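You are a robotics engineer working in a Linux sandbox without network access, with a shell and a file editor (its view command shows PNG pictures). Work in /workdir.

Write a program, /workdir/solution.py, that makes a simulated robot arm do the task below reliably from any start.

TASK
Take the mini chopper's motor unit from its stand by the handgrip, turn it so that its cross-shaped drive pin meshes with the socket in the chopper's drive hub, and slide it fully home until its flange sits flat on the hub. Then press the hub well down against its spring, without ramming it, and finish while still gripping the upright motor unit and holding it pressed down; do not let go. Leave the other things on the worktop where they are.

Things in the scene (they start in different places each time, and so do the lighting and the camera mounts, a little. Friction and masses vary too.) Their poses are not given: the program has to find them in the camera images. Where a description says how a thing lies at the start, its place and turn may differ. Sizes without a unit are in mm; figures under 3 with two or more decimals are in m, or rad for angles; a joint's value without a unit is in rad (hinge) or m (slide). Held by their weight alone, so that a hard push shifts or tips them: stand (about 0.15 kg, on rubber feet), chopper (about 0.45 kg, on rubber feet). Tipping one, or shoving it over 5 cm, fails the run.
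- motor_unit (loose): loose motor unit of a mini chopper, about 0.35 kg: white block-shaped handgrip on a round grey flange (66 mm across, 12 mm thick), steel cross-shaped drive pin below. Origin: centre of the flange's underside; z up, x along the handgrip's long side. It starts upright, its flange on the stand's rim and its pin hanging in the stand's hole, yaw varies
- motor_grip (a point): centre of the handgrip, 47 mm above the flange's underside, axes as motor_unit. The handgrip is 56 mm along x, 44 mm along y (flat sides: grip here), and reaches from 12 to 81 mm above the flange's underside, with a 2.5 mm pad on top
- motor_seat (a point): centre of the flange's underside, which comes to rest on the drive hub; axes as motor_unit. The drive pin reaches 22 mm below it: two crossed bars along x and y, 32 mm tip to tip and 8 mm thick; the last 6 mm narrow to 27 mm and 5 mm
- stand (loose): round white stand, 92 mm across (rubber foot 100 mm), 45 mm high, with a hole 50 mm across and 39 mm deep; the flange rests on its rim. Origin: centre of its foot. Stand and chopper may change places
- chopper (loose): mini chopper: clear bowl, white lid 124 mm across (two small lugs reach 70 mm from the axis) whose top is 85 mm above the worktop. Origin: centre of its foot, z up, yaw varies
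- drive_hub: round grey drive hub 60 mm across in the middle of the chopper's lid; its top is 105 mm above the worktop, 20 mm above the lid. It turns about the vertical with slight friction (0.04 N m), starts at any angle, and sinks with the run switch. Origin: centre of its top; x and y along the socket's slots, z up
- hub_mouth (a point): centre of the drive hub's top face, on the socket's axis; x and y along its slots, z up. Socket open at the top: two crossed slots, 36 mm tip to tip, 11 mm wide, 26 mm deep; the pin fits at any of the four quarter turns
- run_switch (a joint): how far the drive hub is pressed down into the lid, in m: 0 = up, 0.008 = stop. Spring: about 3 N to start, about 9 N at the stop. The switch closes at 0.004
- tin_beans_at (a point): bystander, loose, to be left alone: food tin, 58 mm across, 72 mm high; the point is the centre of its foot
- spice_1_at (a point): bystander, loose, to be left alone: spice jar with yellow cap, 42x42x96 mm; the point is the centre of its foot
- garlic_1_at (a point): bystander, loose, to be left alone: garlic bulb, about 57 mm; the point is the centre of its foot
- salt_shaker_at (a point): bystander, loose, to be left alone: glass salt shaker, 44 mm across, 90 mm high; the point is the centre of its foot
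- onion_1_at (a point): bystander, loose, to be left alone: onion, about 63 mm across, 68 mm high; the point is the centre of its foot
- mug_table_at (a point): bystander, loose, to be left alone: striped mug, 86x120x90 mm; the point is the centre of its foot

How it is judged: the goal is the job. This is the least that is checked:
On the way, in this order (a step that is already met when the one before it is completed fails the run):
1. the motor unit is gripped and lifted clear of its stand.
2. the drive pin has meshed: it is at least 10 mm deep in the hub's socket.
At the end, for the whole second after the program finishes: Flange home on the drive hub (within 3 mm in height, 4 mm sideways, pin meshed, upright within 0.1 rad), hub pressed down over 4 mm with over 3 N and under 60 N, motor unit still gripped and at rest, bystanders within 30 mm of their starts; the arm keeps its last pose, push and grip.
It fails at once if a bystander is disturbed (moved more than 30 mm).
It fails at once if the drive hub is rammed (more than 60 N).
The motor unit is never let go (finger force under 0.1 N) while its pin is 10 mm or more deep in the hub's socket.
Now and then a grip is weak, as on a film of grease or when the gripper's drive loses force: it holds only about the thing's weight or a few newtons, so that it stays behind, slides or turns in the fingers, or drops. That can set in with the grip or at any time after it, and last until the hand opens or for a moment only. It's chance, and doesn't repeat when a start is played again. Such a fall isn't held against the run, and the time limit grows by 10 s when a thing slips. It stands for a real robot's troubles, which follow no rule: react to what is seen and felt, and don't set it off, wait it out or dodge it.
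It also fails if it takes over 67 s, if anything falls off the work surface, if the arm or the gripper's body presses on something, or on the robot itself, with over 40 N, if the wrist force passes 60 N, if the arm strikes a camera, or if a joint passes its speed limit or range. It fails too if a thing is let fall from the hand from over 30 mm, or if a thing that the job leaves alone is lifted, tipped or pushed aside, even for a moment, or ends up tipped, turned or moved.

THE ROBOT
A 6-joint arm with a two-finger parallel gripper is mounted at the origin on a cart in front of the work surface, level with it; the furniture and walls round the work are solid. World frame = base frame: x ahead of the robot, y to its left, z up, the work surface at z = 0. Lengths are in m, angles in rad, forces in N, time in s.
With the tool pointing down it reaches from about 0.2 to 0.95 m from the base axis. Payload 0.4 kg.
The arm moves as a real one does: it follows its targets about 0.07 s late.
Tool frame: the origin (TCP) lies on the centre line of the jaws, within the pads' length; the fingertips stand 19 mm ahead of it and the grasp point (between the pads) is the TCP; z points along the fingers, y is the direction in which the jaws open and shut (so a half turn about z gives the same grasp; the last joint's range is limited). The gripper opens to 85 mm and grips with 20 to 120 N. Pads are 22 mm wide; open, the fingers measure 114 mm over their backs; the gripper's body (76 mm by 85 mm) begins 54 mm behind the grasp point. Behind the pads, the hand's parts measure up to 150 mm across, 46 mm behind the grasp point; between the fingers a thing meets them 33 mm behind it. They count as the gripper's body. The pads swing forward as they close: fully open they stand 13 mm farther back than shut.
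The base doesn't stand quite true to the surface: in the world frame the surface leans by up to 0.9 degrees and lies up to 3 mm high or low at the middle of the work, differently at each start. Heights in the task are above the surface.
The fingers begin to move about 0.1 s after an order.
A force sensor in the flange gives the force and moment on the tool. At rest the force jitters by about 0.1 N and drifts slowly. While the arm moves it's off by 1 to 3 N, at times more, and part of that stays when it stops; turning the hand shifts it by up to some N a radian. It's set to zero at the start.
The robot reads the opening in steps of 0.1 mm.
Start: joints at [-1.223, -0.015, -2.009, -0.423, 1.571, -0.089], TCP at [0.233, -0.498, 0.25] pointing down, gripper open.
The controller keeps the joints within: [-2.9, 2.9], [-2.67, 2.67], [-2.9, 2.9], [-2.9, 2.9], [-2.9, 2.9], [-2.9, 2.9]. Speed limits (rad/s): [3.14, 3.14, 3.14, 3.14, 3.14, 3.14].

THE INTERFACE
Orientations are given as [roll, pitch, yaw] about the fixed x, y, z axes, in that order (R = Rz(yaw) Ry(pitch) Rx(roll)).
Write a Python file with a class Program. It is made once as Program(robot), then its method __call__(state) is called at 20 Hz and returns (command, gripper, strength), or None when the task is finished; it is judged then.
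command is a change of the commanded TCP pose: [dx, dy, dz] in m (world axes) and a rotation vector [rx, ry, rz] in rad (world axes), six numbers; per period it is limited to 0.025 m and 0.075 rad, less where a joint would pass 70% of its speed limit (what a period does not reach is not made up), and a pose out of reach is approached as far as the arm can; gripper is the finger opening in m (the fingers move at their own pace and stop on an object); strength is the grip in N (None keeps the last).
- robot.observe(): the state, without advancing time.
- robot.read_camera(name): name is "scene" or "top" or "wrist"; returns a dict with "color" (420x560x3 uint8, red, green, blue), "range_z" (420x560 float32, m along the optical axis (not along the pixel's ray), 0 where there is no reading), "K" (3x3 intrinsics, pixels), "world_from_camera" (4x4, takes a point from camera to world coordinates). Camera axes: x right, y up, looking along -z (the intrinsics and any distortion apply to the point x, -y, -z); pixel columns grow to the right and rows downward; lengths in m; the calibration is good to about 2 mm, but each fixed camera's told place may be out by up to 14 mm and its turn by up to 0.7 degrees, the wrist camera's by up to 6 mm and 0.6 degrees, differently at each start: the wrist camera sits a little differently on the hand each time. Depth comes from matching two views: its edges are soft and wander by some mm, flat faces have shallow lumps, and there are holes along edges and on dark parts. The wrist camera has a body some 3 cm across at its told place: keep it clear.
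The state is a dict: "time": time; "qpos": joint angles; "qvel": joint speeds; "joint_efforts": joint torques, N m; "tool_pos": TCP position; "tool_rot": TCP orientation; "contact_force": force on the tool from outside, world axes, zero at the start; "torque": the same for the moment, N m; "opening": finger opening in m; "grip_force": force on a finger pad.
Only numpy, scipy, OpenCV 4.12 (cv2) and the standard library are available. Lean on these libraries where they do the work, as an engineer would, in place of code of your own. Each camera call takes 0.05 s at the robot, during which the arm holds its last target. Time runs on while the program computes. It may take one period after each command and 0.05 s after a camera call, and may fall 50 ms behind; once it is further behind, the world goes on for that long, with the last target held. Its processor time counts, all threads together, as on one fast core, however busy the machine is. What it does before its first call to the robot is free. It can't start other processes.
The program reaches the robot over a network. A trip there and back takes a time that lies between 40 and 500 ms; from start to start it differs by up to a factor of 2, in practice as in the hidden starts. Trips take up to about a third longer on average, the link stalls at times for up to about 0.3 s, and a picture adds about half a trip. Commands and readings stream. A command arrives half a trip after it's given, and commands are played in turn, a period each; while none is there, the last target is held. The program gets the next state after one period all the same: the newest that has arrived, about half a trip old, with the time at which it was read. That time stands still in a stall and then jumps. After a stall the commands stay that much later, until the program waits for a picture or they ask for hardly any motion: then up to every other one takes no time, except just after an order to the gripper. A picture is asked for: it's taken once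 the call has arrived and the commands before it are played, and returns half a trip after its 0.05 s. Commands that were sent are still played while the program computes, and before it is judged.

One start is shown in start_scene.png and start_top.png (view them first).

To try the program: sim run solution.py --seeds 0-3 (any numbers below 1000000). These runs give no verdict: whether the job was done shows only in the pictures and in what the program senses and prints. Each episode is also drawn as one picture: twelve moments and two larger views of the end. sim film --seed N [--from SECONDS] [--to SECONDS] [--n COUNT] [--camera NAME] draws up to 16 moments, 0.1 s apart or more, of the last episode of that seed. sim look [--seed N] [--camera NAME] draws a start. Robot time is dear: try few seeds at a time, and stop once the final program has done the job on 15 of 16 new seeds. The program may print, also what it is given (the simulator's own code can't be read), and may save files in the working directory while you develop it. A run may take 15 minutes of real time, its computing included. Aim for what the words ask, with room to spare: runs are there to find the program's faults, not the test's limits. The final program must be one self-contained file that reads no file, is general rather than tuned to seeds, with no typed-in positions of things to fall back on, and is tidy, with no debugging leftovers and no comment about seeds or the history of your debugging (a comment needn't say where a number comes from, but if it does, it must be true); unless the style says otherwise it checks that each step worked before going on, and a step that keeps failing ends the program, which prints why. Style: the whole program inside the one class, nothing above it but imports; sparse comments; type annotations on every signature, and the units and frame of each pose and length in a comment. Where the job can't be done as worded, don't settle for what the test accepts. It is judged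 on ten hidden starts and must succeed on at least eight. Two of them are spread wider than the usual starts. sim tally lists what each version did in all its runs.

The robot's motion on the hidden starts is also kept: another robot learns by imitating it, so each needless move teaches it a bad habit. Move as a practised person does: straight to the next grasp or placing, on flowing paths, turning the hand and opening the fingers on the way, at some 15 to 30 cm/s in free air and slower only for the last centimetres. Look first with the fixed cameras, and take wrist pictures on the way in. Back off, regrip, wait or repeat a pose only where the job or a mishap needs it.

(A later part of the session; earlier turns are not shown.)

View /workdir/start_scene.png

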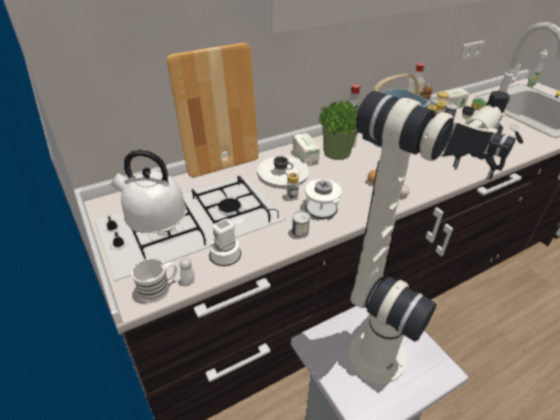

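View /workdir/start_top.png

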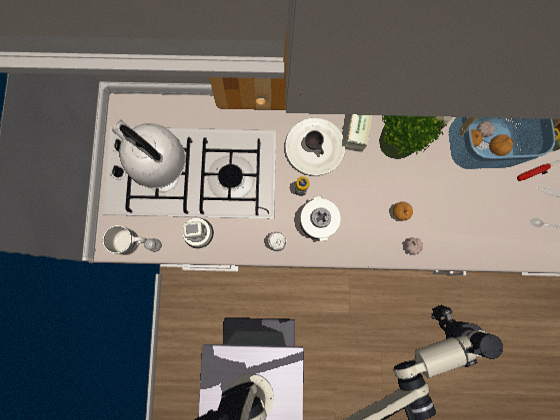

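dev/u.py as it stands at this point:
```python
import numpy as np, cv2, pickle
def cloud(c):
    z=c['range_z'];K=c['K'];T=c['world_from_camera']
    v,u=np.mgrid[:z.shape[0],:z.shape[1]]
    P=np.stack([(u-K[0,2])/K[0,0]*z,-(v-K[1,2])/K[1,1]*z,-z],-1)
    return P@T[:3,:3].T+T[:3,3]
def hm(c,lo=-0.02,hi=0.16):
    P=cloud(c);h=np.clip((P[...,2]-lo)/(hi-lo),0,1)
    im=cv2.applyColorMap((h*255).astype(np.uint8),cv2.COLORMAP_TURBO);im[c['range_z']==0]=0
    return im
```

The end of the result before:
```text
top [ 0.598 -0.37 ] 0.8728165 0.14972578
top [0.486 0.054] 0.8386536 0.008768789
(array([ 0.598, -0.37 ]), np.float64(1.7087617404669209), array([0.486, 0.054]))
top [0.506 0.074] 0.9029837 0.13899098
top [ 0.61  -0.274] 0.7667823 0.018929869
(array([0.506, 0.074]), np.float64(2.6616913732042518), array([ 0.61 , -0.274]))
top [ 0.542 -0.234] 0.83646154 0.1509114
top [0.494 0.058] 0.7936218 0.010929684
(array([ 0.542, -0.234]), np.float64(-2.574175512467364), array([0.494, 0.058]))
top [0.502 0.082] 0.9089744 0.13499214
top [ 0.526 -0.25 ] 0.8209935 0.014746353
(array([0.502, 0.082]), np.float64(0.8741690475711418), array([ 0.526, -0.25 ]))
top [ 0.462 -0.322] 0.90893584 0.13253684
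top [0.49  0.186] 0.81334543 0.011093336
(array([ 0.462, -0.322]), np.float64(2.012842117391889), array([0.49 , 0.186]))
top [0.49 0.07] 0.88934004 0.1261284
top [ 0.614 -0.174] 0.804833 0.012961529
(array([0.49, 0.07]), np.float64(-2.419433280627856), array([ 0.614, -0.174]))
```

```bash
cd /workdir; sim run dev/proto.py --seeds 0-4; ls pics data
```

```text
seed 0: ran (17.96 s, 0.19 s of it while the program computed)
  peaks (forces smoothed over 0.04 s; joint_speed as a share of its limit): {'wrist_N': 5.97, 'joint_speed': 0.22}
  printed:
    top [0.506 0.074] 0.9029837 0.13899098
    top [ 0.61  -0.274] 0.7667823 0.018929869
    cal -0.004454147260380927 0.0008986121767071802 [ 0.01575054  0.02329105 -0.00382807] 0.005865238524469718
    motor [0.49849721 0.07703704 0.10592629] (0.04156310856342316, 0.053360678255558014) [-0.00750279  0.00303704] 0.0840731175640288
seed 1: ran (18.4 s, 0.21 s of it while the program computed)
  peaks (forces smoothed over 0.04 s; joint_speed as a share of its limit): {'wrist_N': 6.1, 'joint_speed': 0.28}
  printed:
    top [ 0.598 -0.37 ] 0.8728165 0.14972578
    top [0.486 0.054] 0.8386536 0.008768789
    cal -0.0014928690284006733 -0.004064856681728284 [-0.01394906 -0.00040237  0.00936972] 0.00117705302243812
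    motor [ 0.60535895 -0.38876171  0.10151309] (0.04153834655880928, 0.053619761019945145) [ 0.00735895 -0.01876171] -0.08280818083149999
seed 2: ran (17.87 s, 0.23 s of it while the program computed)
  peaks (forces smoothed over 0.04 s; joint_speed as a share of its limit): {'wrist_N': 5.02, 'joint_speed': 0.23}
  printed:
    top [0.502 0.082] 0.9089744 0.13499214
    top [ 0.526 -0.25 ] 0.8209935 0.014746353
    cal -0.00537368648757217 -0.0007719440791605081 [ 0.01971391  0.01512085 -0.01190776] -0.0007714694384292724
    motor [0.49373883 0.0818864  0.09966436] (0.05444173142313957, 0.0415155328810215) [-0.00826117 -0.0001136 ] 0.03263863518138388
seed 3: ran (17.18 s, 0.23 s of it while the program computed)
  peaks (forces smoothed over 0.04 s; joint_speed as a share of its limit): {'wrist_N': 5.56, 'joint_speed': 0.21}
  printed:
    top [ 0.542 -0.234] 0.83646154 0.1509114
    top [0.494 0.058] 0.7936218 0.010929684
    cal -0.00031198057699461 -0.0012642947276610243 [ 0.00914446  0.01120756 -0.00345466] -0.0011209307828385345
    motor [ 0.54320955 -0.22259549  0.09975772] (0.05441628769040108, 0.04187823086977005) [0.00120955 0.01140451] 0.06769378195577636
seed 4: ran (17.56 s, 0.13 s of it while the program computed)
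  peaks (forces smoothed over 0.04 s; joint_speed as a share of its limit): {'wrist_N': 4.24, 'joint_speed': 0.18}
  printed:
    top [ 0.462 -0.322] 0.90893584 0.13253684
    top [0.49  0.186] 0.81334543 0.011093336
    cal -0.0006687515860824868 -0.002177180145769869 [-0.00912422  0.00599724  0.00573526] -0.0004112395472008843
    motor [ 0.47659732 -0.33141261  0.10014541] (0.0415043830871582, 0.05425884574651718) [ 0.01459732 -0.00941261] 0.004649381545792863
seed 0 drawn, picture: /workdir/pics/film_11_0.png
seed 1 drawn, picture: /workdir/pics/film_11_1.png
seed 2 drawn, picture: /workdir/pics/film_11_2.png
seed 3 drawn, picture: /workdir/pics/film_11_3.png
seed 4 drawn, picture: /workdir/pics/film_11_4.png
5 run
data:
cap0.pkl
cap1.pkl
cap2.pkl
cap3.pkl
cap4.pkl
cap5.pkl
pro0.pkl
pro1.pkl
pro2.pkl
pro3.pkl
pro4.pkl

pics:
film_11_0.png
film_11_1.png
film_11_2.png
film_11_3.png
film_11_4.png
```

```bash
cd /workdir/dev; cat > v3.py <<'E'
from u import *
rows=[]
for k in range(4):
    log,pics=pickle.load(open(f'../data/pro{k}.pkl','rb'))
    rows.append(np.hstack([pics[1]['color'][...,::-1],pics[2]['color'][...,::-1],hm(pics[2],.06,.22),pics[3]['color'][...,::-1]]))
cv2.imwrite('a.png',np.vstack(rows))
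np.set_printoptions(precision=2,suppress=True,linewidth=200)
log,pics=pickle.load(open(f'../data/pro0.pkl','rb'))
for i,(s,p,y,t) in enumerate(log):
    if i%3==0 or t=='close':print(i,t,round(s['time'],2),p*1000,(s['tool_pos']-p)*1000,np.degrees([s['tool_rot'][0]%(2*np.pi)-np.pi,s['tool_rot'][1],s['tool_rot'][2]-y]),s['contact_force'],round(s['opening']*1000,1),round(s['grip_force'],1))
E
python3 v3.py
```

View /workdir/dev/a.png

View /workdir/pics/film_11_0.png

```text
0  0.0 [ 233.38 -495.74  247.7 ] [-0.05 -0.11 -0.  ] [ 0.2   0.41 -0.02] [0. 0. 0.] 85.4 0.0
3  0.57 [ 236.81 -488.36  247.73] [-3.48 -7.49  0.  ] [ 0.2   0.41 -1.46] [ 0.   -0.24 -0.02] 85.4 0.0
6  0.72 [ 248.19 -463.89  247.78] [-14.87 -31.93   0.01] [ 0.2   0.4  -6.24] [-0.11 -0.3  -0.3 ] 85.4 0.0
9  0.83 [ 265.15 -427.4   247.75] [-32.03 -67.28   1.69] [  0.14   0.22 -12.94] [ 0.09 -1.43  0.17] 85.0 0.0
12  1.02 [ 282.67 -389.72  247.56] [-39.1  -84.08   2.8 ] [ -0.01   0.05 -16.05] [ 0.43 -1.13  1.1 ] 85.0 0.0
15  1.15 [ 300.19 -352.05  247.21] [-43.88 -95.13   3.69] [ -0.02  -0.11 -18.19] [-0.36 -1.41  1.82] 85.0 0.0
18  1.32 [ 317.7  -314.37  246.65] [-41.07 -90.43   4.24] [ -0.03  -0.12 -17.14] [-0.76 -2.23 -0.78] 85.0 0.0
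21  1.48 [ 335.22 -276.7   245.87] [-38.95 -87.41   4.76] [  0.09  -0.18 -16.54] [ 0.77  0.2  -2.4 ] 85.0 0.0
24  1.62 [ 352.73 -239.04  244.83] [-38.89 -87.18   5.34] [  0.12  -0.21 -16.54] [ 0.5  -0.15 -1.4 ] 85.0 0.0
27  1.77 [ 370.24 -201.38  243.48] [-39.02 -87.07   6.  ] [  0.11  -0.22 -16.54] [ 0.05  0.24 -0.37] 85.0 0.0
30  1.93 [ 387.74 -163.74  241.76] [-39.15 -86.96   6.78] [  0.1   -0.23 -16.53] [-2.01  0.38  0.36] 85.0 0.0
33  2.06 [ 405.23 -126.12  239.58] [-41.22 -91.03   7.87] [  0.09  -0.23 -17.35] [ 0.45 -0.29 -1.37] 85.0 0.0
36  2.2 [422.71 -88.53 236.8 ] [-42.58 -92.81   8.92] [  0.13  -0.16 -17.76] [-0.8   2.68 -1.07] 85.0 0.0
39  2.38 [440.16 -50.99 233.23] [-40.57 -86.01  10.36] [  0.12  -0.17 -16.53] [-1.59  1.58  0.19] 85.0 0.0
42  2.52 [457.57 -13.56 228.5 ] [-43.22 -87.36  10.28] [  0.25   0.04 -16.93] [-0.58  1.41  0.52] 85.0 0.0
45  2.67 [474.86  23.62 221.85] [-42.43 -85.08  13.46] [  0.25   0.03 -16.52] [-1.99  2.16 -0.89] 85.0 0.0
48  2.83 [491.24  58.85 211.52] [-41.63 -83.03  19.56] [  0.25   0.02 -16.29] [-3.39  1.71 -1.72] 85.0 0.0
51  2.96 [500.83  79.49 197.63] [-35.97 -70.68  28.4 ] [  0.24  -0.   -14.53] [-1.68  1.29  0.44] 85.0 0.0
54  3.12 [502.    82.   190.12] [-19.36 -34.85  26.93] [ 0.23 -0.04 -8.28] [-0.85  3.01  0.23] 85.0 0.0
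57  3.75 [501.89  82.   189.46] [-0.81 -1.81  3.36] [ 0.01 -0.04  0.01] [-1.89  2.27  0.87] 85.0 0.0
60  3.89 [500.58  81.98 182.68] [ 0.56 -2.21  9.89] [ 0.02 -0.01 -0.17] [-1.65  2.52  0.84] 85.0 0.0
63  4.05 [497.98  81.94 166.33] [ 3.34 -2.4  26.13] [-0.   -0.01 -0.56] [-1.3   2.08  0.71] 85.0 0.0
66  4.17 [495.61  81.91 145.04] [ 6.48 -2.36 45.91] [-0.16 -0.16 -1.  ] [-2.65  2.42  1.58] 85.0 0.0
69  4.36 [494.24  81.89 123.67] [ 4.51 -2.55 50.22] [-0.08 -0.08 -1.1 ] [-2.29  2.19  0.37] 85.0 0.0
72  4.49 [493.79  81.89 107.12] [ 1.98 -2.75 48.6 ] [ 0.04  0.04 -1.1 ] [-3.16  3.37  0.16] 85.0 0.0
75  4.64 [493.74  81.89 100.22] [ 0.86 -2.8  35.77] [-0.03 -0.03 -0.83] [-1.22  2.    1.25] 85.0 0.0
78 close 4.8 [493.74  81.89  99.66] [-0.41 -2.89 15.51] [ 0.04  0.03 -0.43] [-0.98  2.93 -0.42] 85.0 0.0
79 close 4.86 [493.74  81.89  99.66] [-0.62 -2.91 10.04] [ 0.05  0.04 -0.32] [-0.84  2.31 -0.66] 85.0 0.0
80 close 4.89 [493.74  81.89  99.66] [-0.67 -2.91  7.62] [ 0.05  0.05 -0.27] [-1.19  1.73  0.11] 85.0 0.0
81 close 4.94 [493.74  81.89  99.66] [-0.69 -2.91  4.99] [ 0.05  0.04 -0.21] [-1.5   2.11 -0.07] 85.0 0.0
82 close 4.97 [493.74  81.89  99.66] [-0.67 -2.91  4.1 ] [ 0.04  0.04 -0.19] [-2.09  2.05  0.04] 85.0 0.0
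83 close 5.05 [493.74  81.89  99.66] [-0.54 -2.9   2.74] [ 0.01  0.01 -0.16] [-1.84  2.71  0.02] 85.0 0.0
84 close 5.09 [493.74  81.89  99.66] [-0.46 -2.89  2.69] [-0.   -0.   -0.15] [-1.45  2.58  0.  ] 85.0 0.0
85 close 5.13 [493.74  81.89  99.66] [-0.34 -2.88  2.79] [-0.03 -0.02 -0.15] [-1.5   2.46  0.24] 81.6 0.0
86 close 5.18 [493.74  81.89  99.66] [-0.38 -2.88  2.76] [-0.02 -0.02 -0.15] [-1.58  2.51 -0.08] 75.0 0.0
87 close 5.25 [493.74  81.89  99.66] [-0.38 -2.89  2.75] [-0.02 -0.02 -0.15] [-1.71  2.65  0.23] 65.9 0.0
88 close 5.3 [493.74  81.89  99.66] [-0.35 -2.88  2.78] [-0.03 -0.02 -0.15] [-1.63  2.74  0.27] 58.6 0.0
89 close 5.34 [493.74  81.89  99.66] [-0.38 -2.89  2.75] [-0.02 -0.02 -0.15] [-1.78  2.55  0.34] 52.4 0.0
90 close 5.41 [493.74  81.89  99.66] [-0.16 -2.4   3.1 ] [-0.01 -0.13 -0.12] [-3.16  5.22 -0.52] 43.4 61.2
91 close 5.45 [493.74  81.89  99.66] [-0.09 -2.85  3.05] [-0.07 -0.09 -0.42] [-1.91  2.43  2.11] 43.4 61.6
92 close 5.5 [493.74  81.89  99.66] [-0.07 -2.8   3.06] [-0.09 -0.07 -0.4 ] [-1.76  2.35  2.77] 43.4 61.9
93 close 5.55 [493.74  81.89  99.66] [-0.09 -2.79  3.06] [-0.1  -0.07 -0.4 ] [-1.46  2.17  2.89] 43.4 61.8
94 close 5.6 [493.74  81.89  99.66] [-0.08 -2.81  3.05] [-0.09 -0.07 -0.4 ] [-1.57  2.74  2.96] 43.4 61.8
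95 close 5.65 [493.74  81.89  99.66] [-0.09 -2.79  3.05] [-0.09 -0.07 -0.4 ] [-1.43  2.51  2.78] 43.4 61.8
96 close 5.71 [493.74  81.89  99.66] [-0.09 -2.8   3.05] [-0.09 -0.07 -0.4 ] [-1.35  2.36  3.2 ] 43.4 61.8
97 close 5.75 [493.74  81.89  99.66] [-0.09 -2.79  3.06] [-0.09 -0.07 -0.4 ] [-1.5   2.16  3.06] 43.4 61.8
98 close 5.8 [493.74  81.89  99.66] [-0.09 -2.79  3.05] [-0.09 -0.07 -0.4 ] [-1.45  2.29  3.13] 43.4 61.8
99 close 5.83 [493.74  81.89  99.66] [-0.09 -2.8   3.05] [-0.09 -0.07 -0.4 ] [-1.4   2.36  3.19] 43.4 61.8
100 close 5.88 [493.74  81.89  99.66] [-0.09 -2.8   3.05] [-0.09 -0.07 -0.4 ] [-1.26  2.5   3.21] 43.4 61.8
101 close 5.93 [493.74  81.89  99.66] [-0.1  -2.81  3.04] [-0.08 -0.06 -0.4 ] [-1.1   2.54  3.32] 43.4 61.8
102 carry 5.98 [493.74  81.89  99.78] [-0.1  -2.81  2.93] [-0.08 -0.06 -0.4 ] [-0.88  2.58  3.45] 43.4 61.8
105 carry 6.16 [493.74  81.68 107.67] [-0.12 -2.62 -4.97] [-0.07 -0.06 -0.41] [-0.27  2.86  3.71] 43.4 61.9
108 carry 6.27 [493.7   77.73 133.6 ] [ -0.08   1.32 -30.91] [-0.06 -0.05 -0.41] [0.29 2.65 3.94] 43.4 61.9
111 carry 6.46 [493.52  60.35 168.9 ] [ -3.27  18.17 -65.73] [ 0.44  0.43 -0.31] [-2.35  2.71 -4.74] 43.4 61.3
114 carry 6.6 [493.2   29.24 195.32] [ -6.58  49.33 -76.85] [ 0.82  0.74 -0.01] [-2.63  1.73 -5.74] 43.4 61.3
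117 carry 6.74 [492.82  -8.68 210.84] [ -5.27  77.15 -59.95] [0.73 0.59 0.15] [ 0.39  4.   -4.04] 43.4 61.3
120 carry 6.91 [492.41 -48.95 218.69] [ -3.9   87.91 -33.34] [0.61 0.44 0.33] [-2.6  3.7 -1.8] 43.4 61.3
123 carry 7.05 [491.99 -89.91 221.53] [ -3.61  94.7  -18.78] [0.66 0.42 0.36] [-1.49  4.13 -3.17] 43.4 61.3
126 carry 7.16 [ 491.58 -130.98  221.6 ] [ -3.39 107.4  -11.1 ] [0.71 0.4  0.34] [-0.31  2.74 -2.  ] 43.4 61.3
129 carry 7.35 [ 491.16 -172.05  221.21] [-3.28 96.78 -3.15] [0.63 0.28 0.32] [-2.97  3.68 -3.35] 43.4 61.3
132 carry 7.48 [ 490.74 -213.11  220.28] [ -3.17 101.66  -1.23] [0.65 0.23 0.31] [-1.32  2.43 -3.57] 43.4 61.3
135 carry 7.65 [ 490.34 -252.67  218.34] [-3.58 96.21 -0.21] [0.85 0.23 0.31] [-1.72  2.09 -3.42] 43.4 61.3
138 carry 7.8 [ 490.08 -278.74  215.14] [-3.37 81.54  2.33] [0.86 0.16 0.31] [-2.43  2.84 -2.69] 43.4 61.3
141 carry 7.91 [ 490.01 -285.54  211.78] [-3.34 58.97  4.74] [0.86 0.12 0.31] [-3.    1.56 -3.  ] 43.4 61.3
144 over 8.52 [ 490.23 -285.27  211.54] [-0.27 -0.54  2.07] [ 0.11 -0.04  0.15] [-1.61  1.87 -3.52] 43.4 61.3
147 over 8.66 [ 493.02 -281.7   210.03] [-2.84 -4.43  3.97] [ 0.05 -0.13  0.11] [-1.55  2.15 -3.83] 43.4 61.2
150 over 8.81 [ 499.66 -273.22  206.44] [ -9.38 -13.24   7.75] [ 0.02 -0.26  0.01] [-1.43  1.69 -3.6 ] 43.4 61.2
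153 over 8.95 [ 508.09 -262.45  201.89] [-17.47 -24.39  11.46] [-0.01 -0.01 -0.24] [-1.79  2.36 -3.97] 43.4 61.2
156 over 9.1 [ 514.73 -253.96  198.29] [-19.02 -26.97  12.16] [-0.04  0.11 -0.38] [-2.07  1.92 -3.02] 43.4 61.2
159 over 9.25 [ 517.51 -250.4   196.79] [-12.99 -18.68   9.33] [-0.02  0.03 -0.21] [-1.25  2.6  -3.72] 43.4 61.2
162 fine 9.39 [ 517.74 -250.11  196.86] [-4.94 -6.91  4.82] [ 0.08 -0.25  0.01] [-1.83  2.11 -3.26] 43.4 61.2
165 fine 9.97 [ 517.74 -250.11  197.46] [-0.33 -1.95  1.83] [-0.   -0.02 -0.06] [-2.22  2.06 -3.14] 43.4 61.2
168 fine 10.13 [ 517.74 -250.11  198.06] [-0.35 -2.09  1.29] [-0.01 -0.01 -0.07] [-2.01  1.98 -3.4 ] 43.4 61.2
171 fine 10.26 [ 517.74 -250.11  198.66] [-0.27 -2.41  0.96] [-0.04 -0.01 -0.1 ] [-2.03  1.87 -3.45] 43.4 61.2
174 fine 10.4 [ 517.74 -250.11  199.26] [-0.27 -2.62  0.56] [-0.02 -0.01 -0.11] [-2.09  2.22 -3.6 ] 43.4 61.2
177 fine 10.59 [ 517.74 -250.11  199.86] [-0.6  -2.56  0.01] [ 0.1   0.01 -0.11] [-1.87  2.05 -3.67] 43.4 61.2
180 fine 10.69 [ 517.74 -250.11  200.46] [-0.61 -2.57  0.16] [ 0.07  0.01 -0.11] [-1.11  2.74 -3.45] 43.4 61.2
183 fine 10.85 [ 517.74 -250.11  200.26] [-0.61 -2.56  1.56] [ 0.02  0.   -0.1 ] [-1.57  1.94 -3.76] 43.4 61.2
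186 fine 11.01 [ 517.74 -250.11  199.66] [-0.64 -2.54  3.04] [ 0.01 -0.   -0.1 ] [-1.4   1.79 -3.72] 43.4 61.2
189 fine 11.18 [ 517.74 -250.11  199.06] [-0.65 -2.55  4.11] [-0.   0.  -0.1] [-1.35  2.06 -3.93] 43.4 61.2
192 fine 11.33 [ 517.74 -250.11  198.46] [-0.62 -2.57  4.76] [-0.01  0.   -0.1 ] [-1.4   2.22 -3.67] 43.4 61.2
195 fine 11.47 [ 517.74 -250.11  197.86] [-0.44 -2.68  5.53] [-0.07 -0.01 -0.1 ] [-1.54  1.96 -3.71] 43.4 61.2
198 fine 11.63 [ 517.74 -250.11  197.26] [ 0.04 -2.96  6.51] [-0.23 -0.03 -0.1 ] [-1.73  2.4  -3.9 ] 43.4 61.2
201 fine 11.78 [ 517.74 -250.11  196.66] [ 0.3  -3.12  6.37] [-0.23 -0.03 -0.1 ] [-1.19  2.12 -3.12] 43.4 61.2
204 fine 11.93 [ 518.34 -250.11  196.66] [-0.75 -2.86  4.57] [-0.11 -0.01 -0.1 ] [-1.24  2.39 -2.83] 43.4 61.2
207 fine 12.08 [ 518.94 -250.11  196.66] [-1.65 -2.67  3.25] [-0.04 -0.   -0.1 ] [-1.07  2.3  -3.18] 43.4 61.2
210 fine 12.22 [ 519.54 -250.11  196.66] [-2.26 -2.67  2.52] [ 0.01  0.   -0.1 ] [-0.9   2.09 -3.39] 43.4 61.2
213 fine 12.37 [ 520.14 -250.11  196.66] [-2.88 -2.66  1.82] [ 0.08  0.01 -0.11] [-1.31  2.5  -3.25] 43.4 61.2
216 fine 12.52 [ 520.74 -250.11  196.66] [-3.45 -2.58  1.1 ] [ 0.15  0.02 -0.15] [-1.04  1.89 -3.37] 43.4 61.2
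219 fine 12.68 [ 521.34 -250.11  196.66] [-3.3  -2.37  1.08] [ 0.15  0.02 -0.14] [-1.73  2.04 -3.03] 43.4 61.2
222 fine 12.83 [ 521.54 -250.11  196.66] [-2.09 -2.51  2.06] [ 0.03  0.01 -0.11] [-1.96  2.56 -3.01] 43.4 61.2
225 fine 12.97 [ 520.94 -250.11  196.66] [-0.57 -2.53  2.46] [-0.02  0.   -0.1 ] [-2.1   2.25 -3.41] 43.4 61.2
228 fine 13.11 [ 520.34 -250.11  196.66] [ 0.71 -2.54  2.64] [-0.04 -0.   -0.09] [-1.43  2.13 -3.44] 43.4 61.2
231 fine 13.28 [ 519.74 -250.11  196.66] [ 1.33 -2.55  2.65] [-0.04 -0.   -0.09] [-1.98  2.4  -3.3 ] 43.4 61.2
234 fine 13.43 [ 519.14 -250.11  196.66] [ 1.95 -2.56  2.66] [-0.04 -0.   -0.07] [-2.03  2.   -3.39] 43.4 61.2
237 fine 13.58 [ 518.54 -250.11  196.66] [ 2.43 -2.6   3.17] [-0.09 -0.01 -0.04] [-2.04  1.91 -3.65] 43.4 61.2
240 fine 13.73 [ 517.94 -250.11  196.66] [ 1.77 -2.5   3.01] [-0.06 -0.01 -0.05] [-1.42  2.48 -3.78] 43.4 61.2
243 fine 13.86 [ 517.74 -249.71  196.66] [ 0.95 -2.89  2.79] [-0.03 -0.   -0.08] [-0.91  2.   -4.06] 43.4 61.2
246 fine 14.03 [ 517.74 -249.11  196.66] [-0.11 -3.53  2.69] [-0.    0.   -0.09] [-1.04  2.21 -4.15] 43.4 61.2
249 fine 14.18 [ 517.74 -248.51  196.66] [-0.7  -4.02  2.62] [ 0.01  0.   -0.1 ] [-0.8   2.63 -3.82] 43.4 61.2
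252 fine 14.31 [ 517.74 -247.91  196.66] [-1.   -4.48  2.59] [ 0.02  0.01 -0.12] [-0.7   2.72 -3.95] 43.4 61.2
255 fine 14.46 [ 517.74 -247.31  196.66] [-1.12 -4.71  2.55] [ 0.02  0.01 -0.16] [-0.99  2.75 -3.69] 43.4 61.2
258 fine 14.63 [ 517.74 -246.71  196.66] [-0.98 -4.32  2.53] [ 0.03  0.01 -0.14] [-1.07  2.63 -3.32] 43.4 61.2
261 fine 14.78 [ 517.74 -246.11  196.66] [-0.86 -4.09  2.51] [ 0.03  0.01 -0.11] [-1.32  2.62 -3.53] 43.4 61.2
264 fine 14.93 [ 517.74 -246.71  196.66] [-0.79 -2.68  2.5 ] [ 0.04  0.01 -0.1 ] [-1.39  2.44 -4.  ] 43.4 61.2
267 fine 15.08 [ 517.74 -247.31  196.66] [-0.78 -1.42  2.49] [ 0.04  0.01 -0.09] [-1.84  2.61 -3.55] 43.4 61.2
270 fine 15.23 [ 517.74 -247.91  196.66] [-0.76 -0.68  2.48] [ 0.04  0.01 -0.09] [-1.73  2.54 -3.58] 43.4 61.2
273 fine 15.38 [ 517.74 -248.51  196.66] [-0.77 -0.09  2.48] [ 0.04  0.01 -0.05] [-1.69  2.82 -3.58] 43.4 61.2
276 fine 15.54 [ 517.74 -249.11  196.66] [-0.98 -0.05  2.53] [ 0.03  0.01 -0.04] [-1.94  2.81 -3.37] 43.4 61.2
279 fine 15.67 [ 517.74 -249.71  196.66] [-1.29 -0.1   2.53] [ 0.03  0.01 -0.06] [-1.41  3.16 -3.19] 43.4 61.2
282 fine 15.83 [ 517.74 -250.11  196.66] [-1.57 -0.61  2.1 ] [ 0.06  0.01 -0.08] [-1.78  3.27 -3.34] 43.4 61.2
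285 fine 15.99 [ 517.74 -250.11  196.66] [-1.14 -1.77  2.35] [ 0.03  0.   -0.1 ] [-1.94  2.91 -2.95] 43.4 61.2
288 fine 16.12 [ 517.74 -250.11  196.66] [-0.88 -2.42  2.49] [ 0.01  0.   -0.11] [-1.93  3.12 -3.11] 43.4 61.2
291 fine 16.27 [ 517.74 -250.11  196.66] [-0.76 -2.52  2.54] [ 0.   0.  -0.1] [-1.69  2.98 -3.17] 43.4 61.2
```

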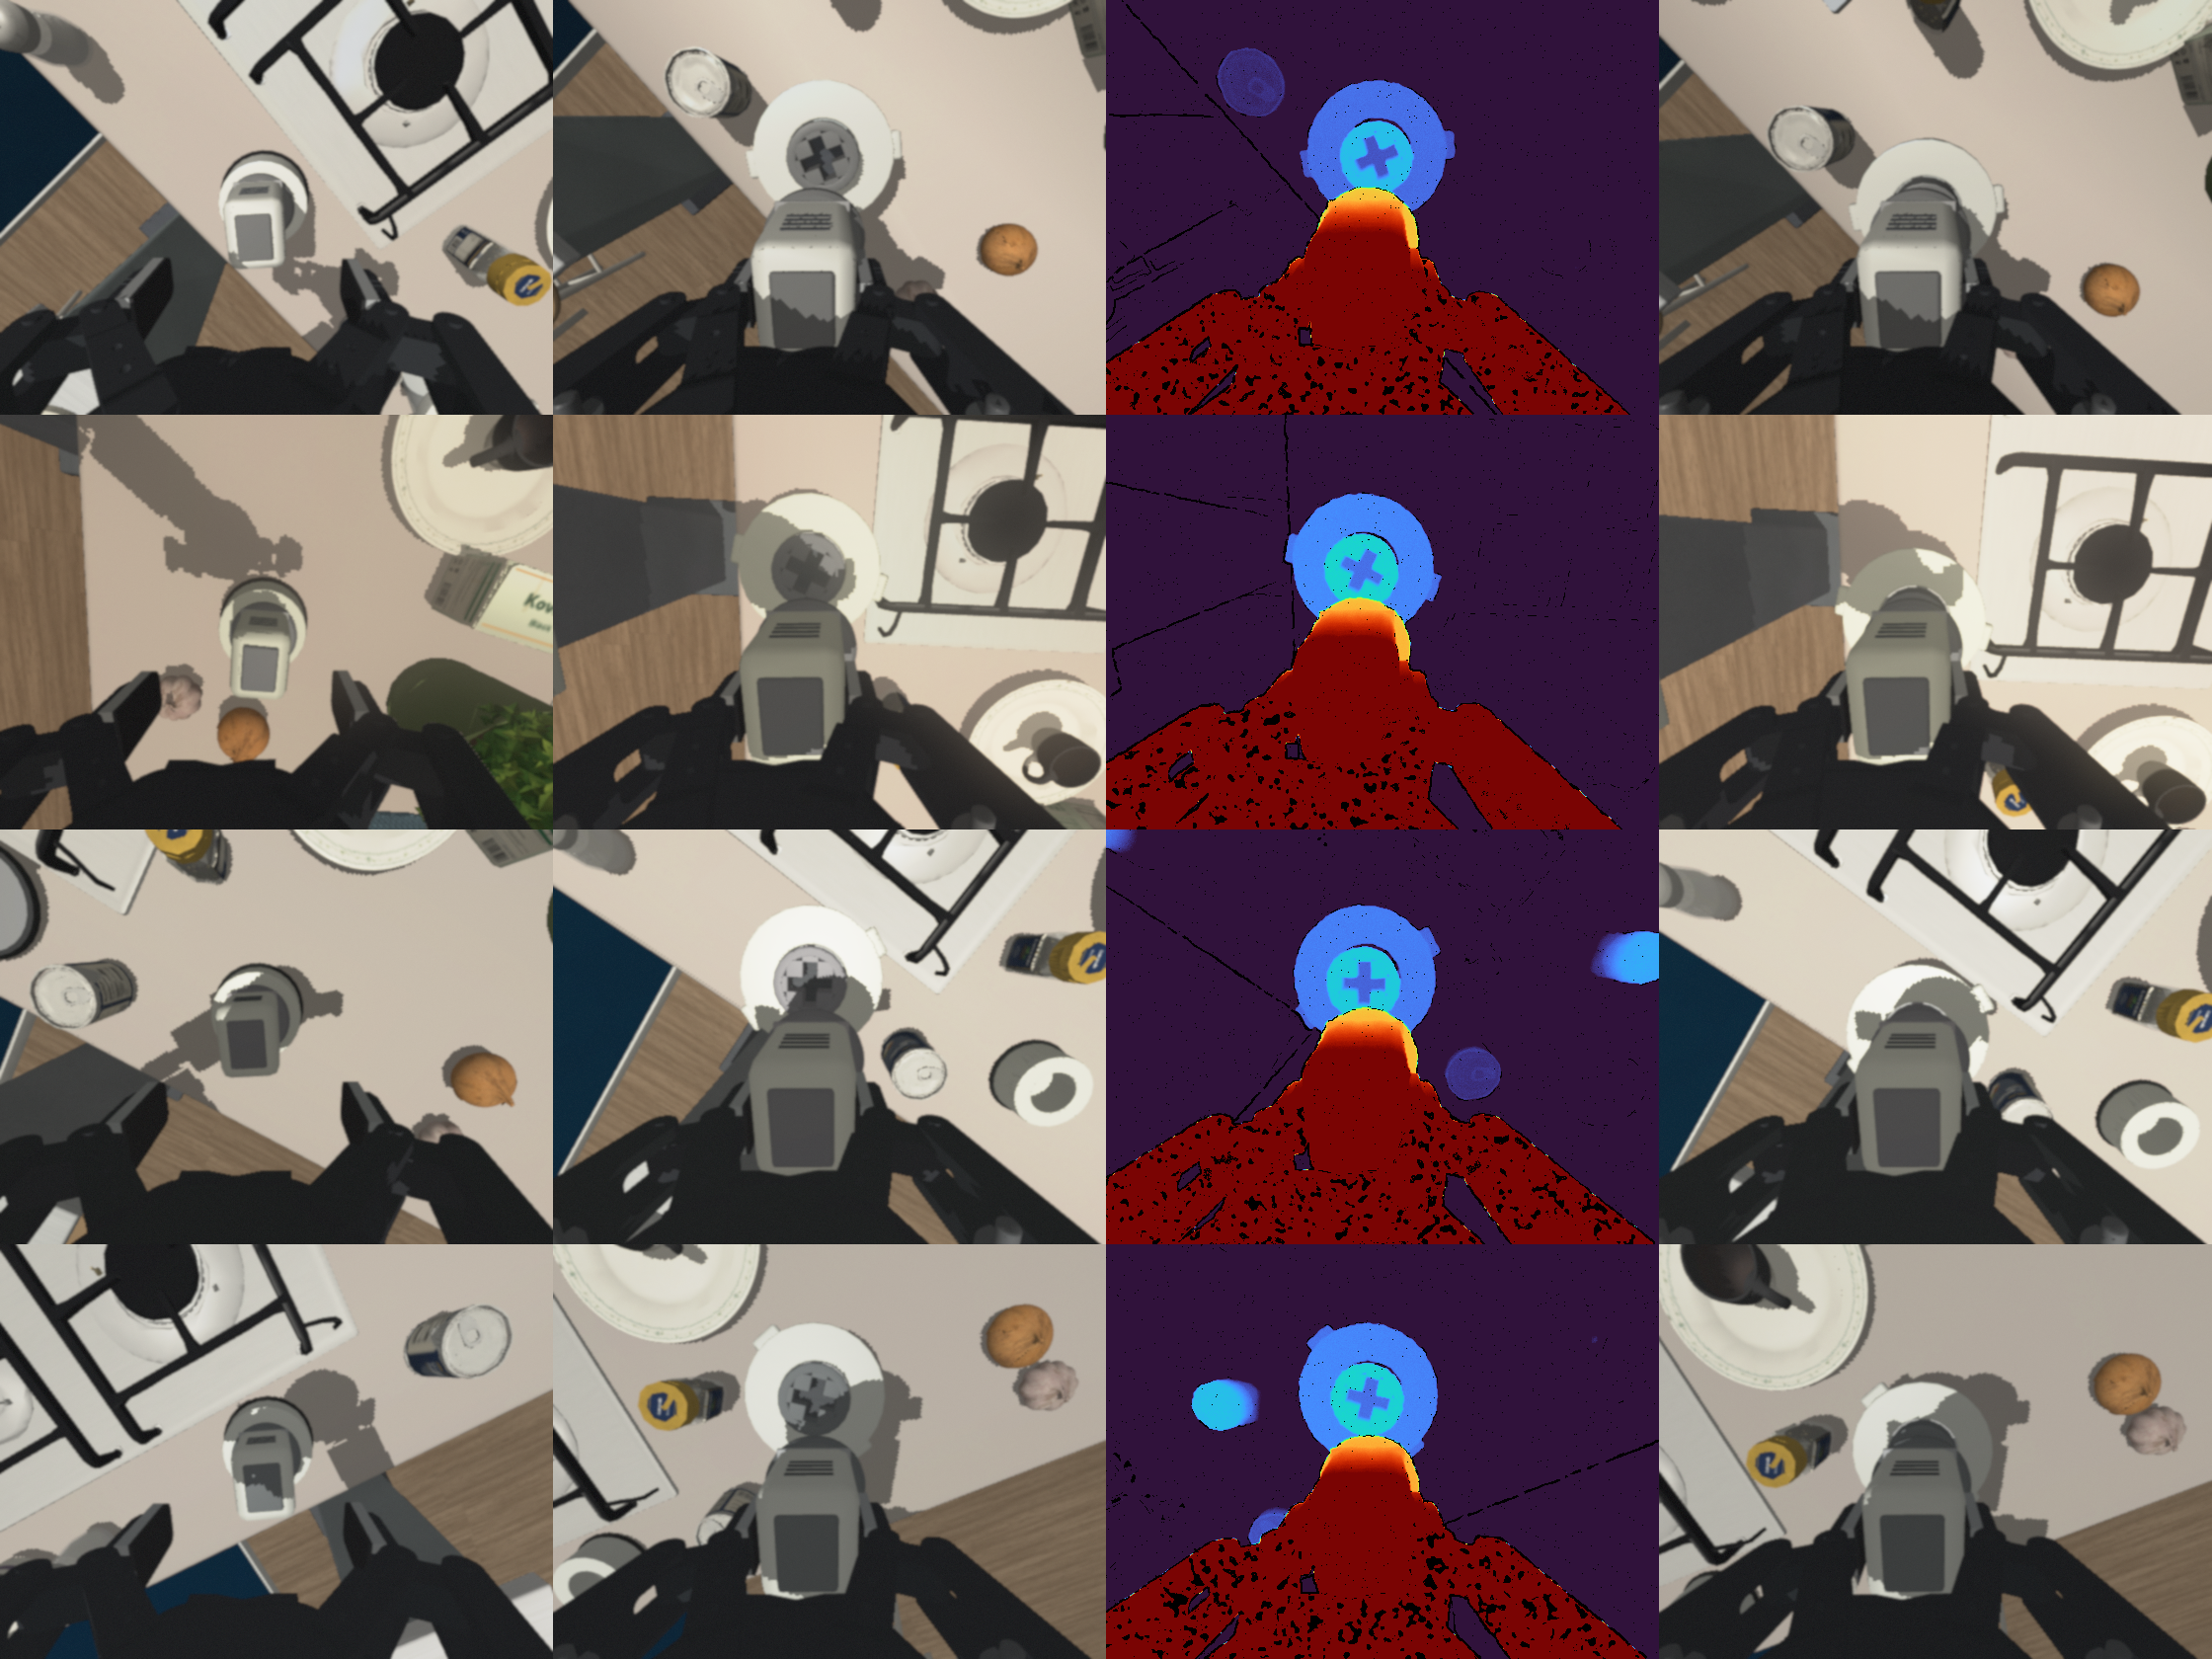

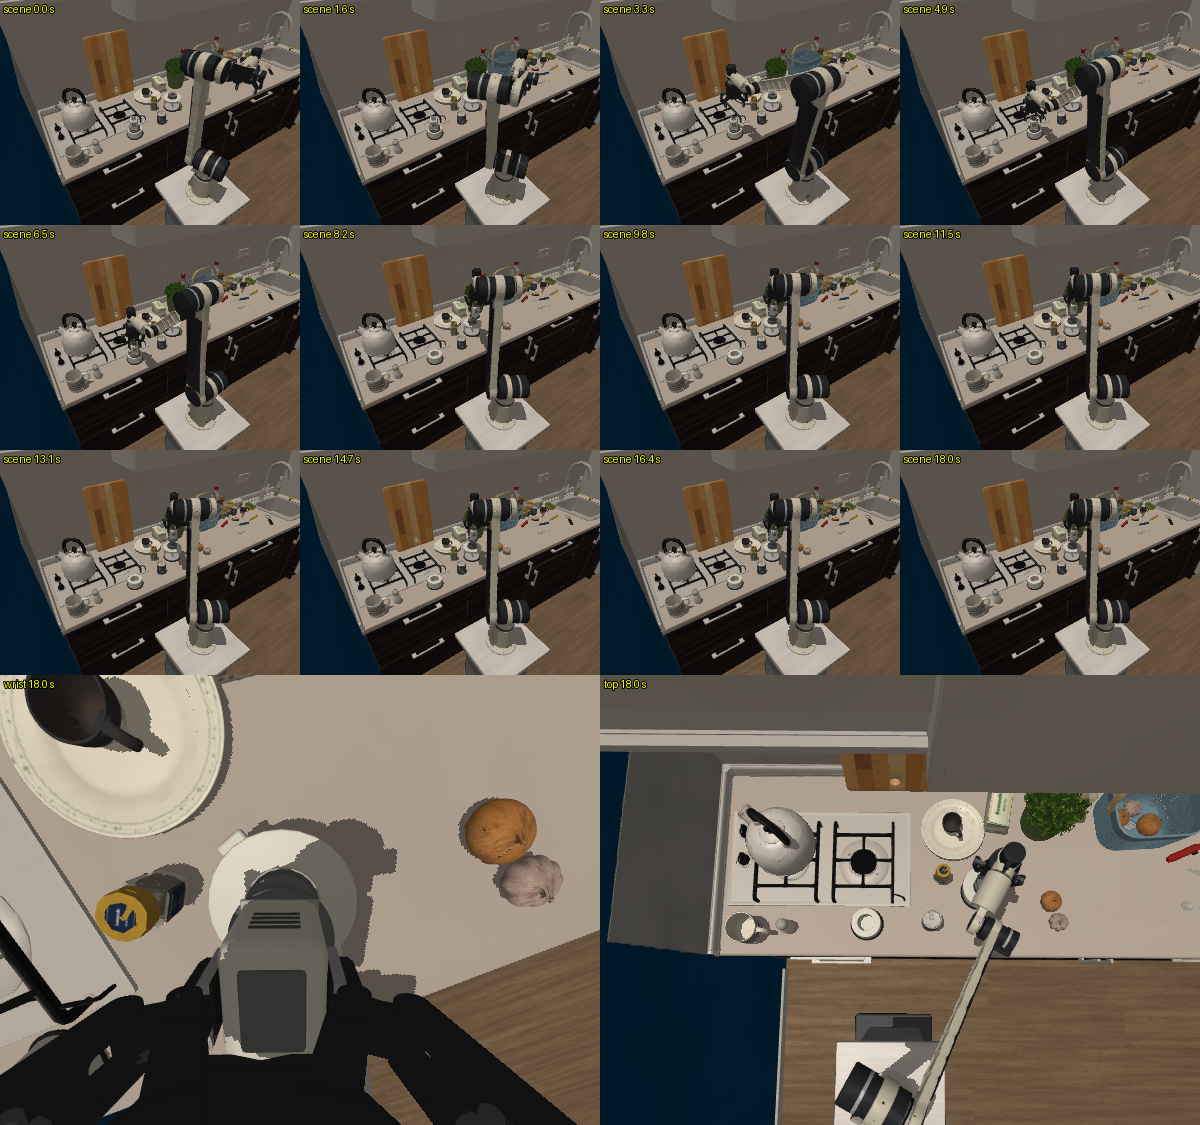

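```bash
cd /workdir/dev; cat > v4.py <<'E'
from u import *
from scipy.spatial.transform import Rotation as R
np.set_printoptions(precision=2,suppress=True,linewidth=200)
rows=[]
for k,j in ((0,1),(0,2),(2,2)):
    log,pics=pickle.load(open(f'../data/pro{k}.pkl','rb'))
    c=pics[j];s=c['s'];Rt=R.from_euler('xyz',s['tool_rot']).as_matrix()
    P=((cloud(c)-s['tool_pos'])@Rt*1000)[c['range_z']>0]
    if j==1:P[:,2]-=92
    P=P[(abs(P[:,0])<55)&(abs(P[:,1])<50)&(P[:,2]<75)&(P[:,2]>-40)]
    im=np.zeros((600,1800,3),np.uint8)
    for a,b,o,m in((0,2,300,abs(P[:,1])<10),(1,2,900,abs(P[:,0])<15),(1,0,1500,(P[:,2]>-15)&(P[:,2]<50))):
        for g in range(-50,80,10):
            cv2.line(im,(o+g*5,0),(o+g*5,600),(0,0,60 if g else 200)) if abs(g)<=50 else 0
            cv2.line(im,(o-250,220+g*5),(o+250,220+g*5),(0,0,60 if g else 200))
        q=P[m];u=(q[:,a]*5+o).astype(int);v=(q[:,b]*5+220).astype(int);ok=(v>=0)&(v<600)
        im[v[ok],u[ok]]=255
    rows.append(im)
cv2.imwrite('a.png',np.vstack(rows))
for k in range(5):
    log,pics=pickle.load(open(f'../data/pro{k}.pkl','rb'))
    for c in pics[1:]:
        s=c['s'];Rt=R.from_euler('xyz',s['tool_rot']).as_matrix();T=c['world_from_camera']
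        print(k,(T[:3,3]-s['tool_pos'])@Rt*1000,R.from_matrix(Rt.T@T[:3,:3]).as_euler('xyz',degrees=True),s['qpos'],s['contact_force'],s['grip_force'])
E
python3 v4.py
```

View /workdir/dev/a.png

```text
0 [  69.35   10.99 -123.77] [164.09  -0.    90.03] [ 0.06 -0.04 -2.19 -0.58  1.57 -0.81] [-1.68  1.94  0.82] 0.0
0 [  68.38   10.72 -121.72] [163.9   -0.17  90.07] [-0.62  0.07 -2.02 -0.51  1.57 -1.52] [-0.71  2.27 -3.79] 61.25885009765625
0 [  69.57   11.24 -123.03] [164.12   0.02  89.95] [-0.54  0.11 -2.01 -0.55  1.57 -1.44] [-2.06  2.24 -3.04] 61.210477352142334
1 [  71.     12.22 -123.91] [164.14   0.1   89.95] [-0.62  0.41 -1.65 -0.49  1.57 -2.34] [-5.63  9.65  0.11] 0.0
1 [  70.23   11.29 -123.2 ] [164.39  -0.04  89.91] [-0.12 -0.1  -2.18 -0.51  1.57 -1.75] [-4.79  9.25 -4.3 ] 61.6206693649292
1 [  69.77   11.32 -123.33] [164.27   0.05  89.94] [-0.03 -0.08 -2.21 -0.55  1.57 -1.66] [-3.95  8.78 -3.84] 61.61532282829285
2 [  69.47   11.03 -124.  ] [164.1   -0.    90.06] [-0.49  0.15 -1.98 -0.56  1.57 -1.06] [-2.2  -0.82 -0.12] 0.0
2 [  69.41   11.28 -122.62] [163.95  -0.05  89.94] [-0.02 -0.2  -2.27 -0.49  1.57 -0.65] [-2.56 -1.08 -4.84] 61.581441164016724
2 [  69.44   11.25 -123.04] [164.07   0.03  89.95] [ 0.04 -0.08 -2.2  -0.56  1.57 -0.6 ] [-2.79 -0.21 -4.71] 61.58709168434143
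3 [  69.04   11.39 -123.44] [164.01   0.02  90.02] [ 0.05 -0.04 -2.18 -0.57  1.57  0.53] [-5.65 -0.36  0.37] 0.0
3 [  68.64   13.43 -121.91] [163.84   0.38  90.12] [-0.51  0.18 -1.88 -0.48  1.57 -0.11] [-5.94 -0.77 -3.34] 61.716567277908325
3 [  69.39   11.56 -123.  ] [164.06   0.04  89.98] [-0.5   0.29 -1.77 -0.49  1.57 -0.1 ] [-6.1  -1.32 -3.53] 61.72317624092102
4 [  68.58    9.97 -123.24] [163.98   0.03  89.82] [-0.7   0.1  -2.04 -0.57  1.57  0.43] [0.35 0.71 0.94] 0.0
4 [  68.69   12.17 -121.66] [163.68   0.2   89.91] [ 0.33 -0.01 -2.1  -0.51  1.57  1.45] [ 0.36  0.52 -2.65] 61.47427439689636
4 [  69.67   11.38 -123.24] [164.12   0.06  89.99] [ 0.24  0.02 -2.11 -0.55  1.57  1.36] [ 0.01  0.2  -1.92] 61.47387385368347
```

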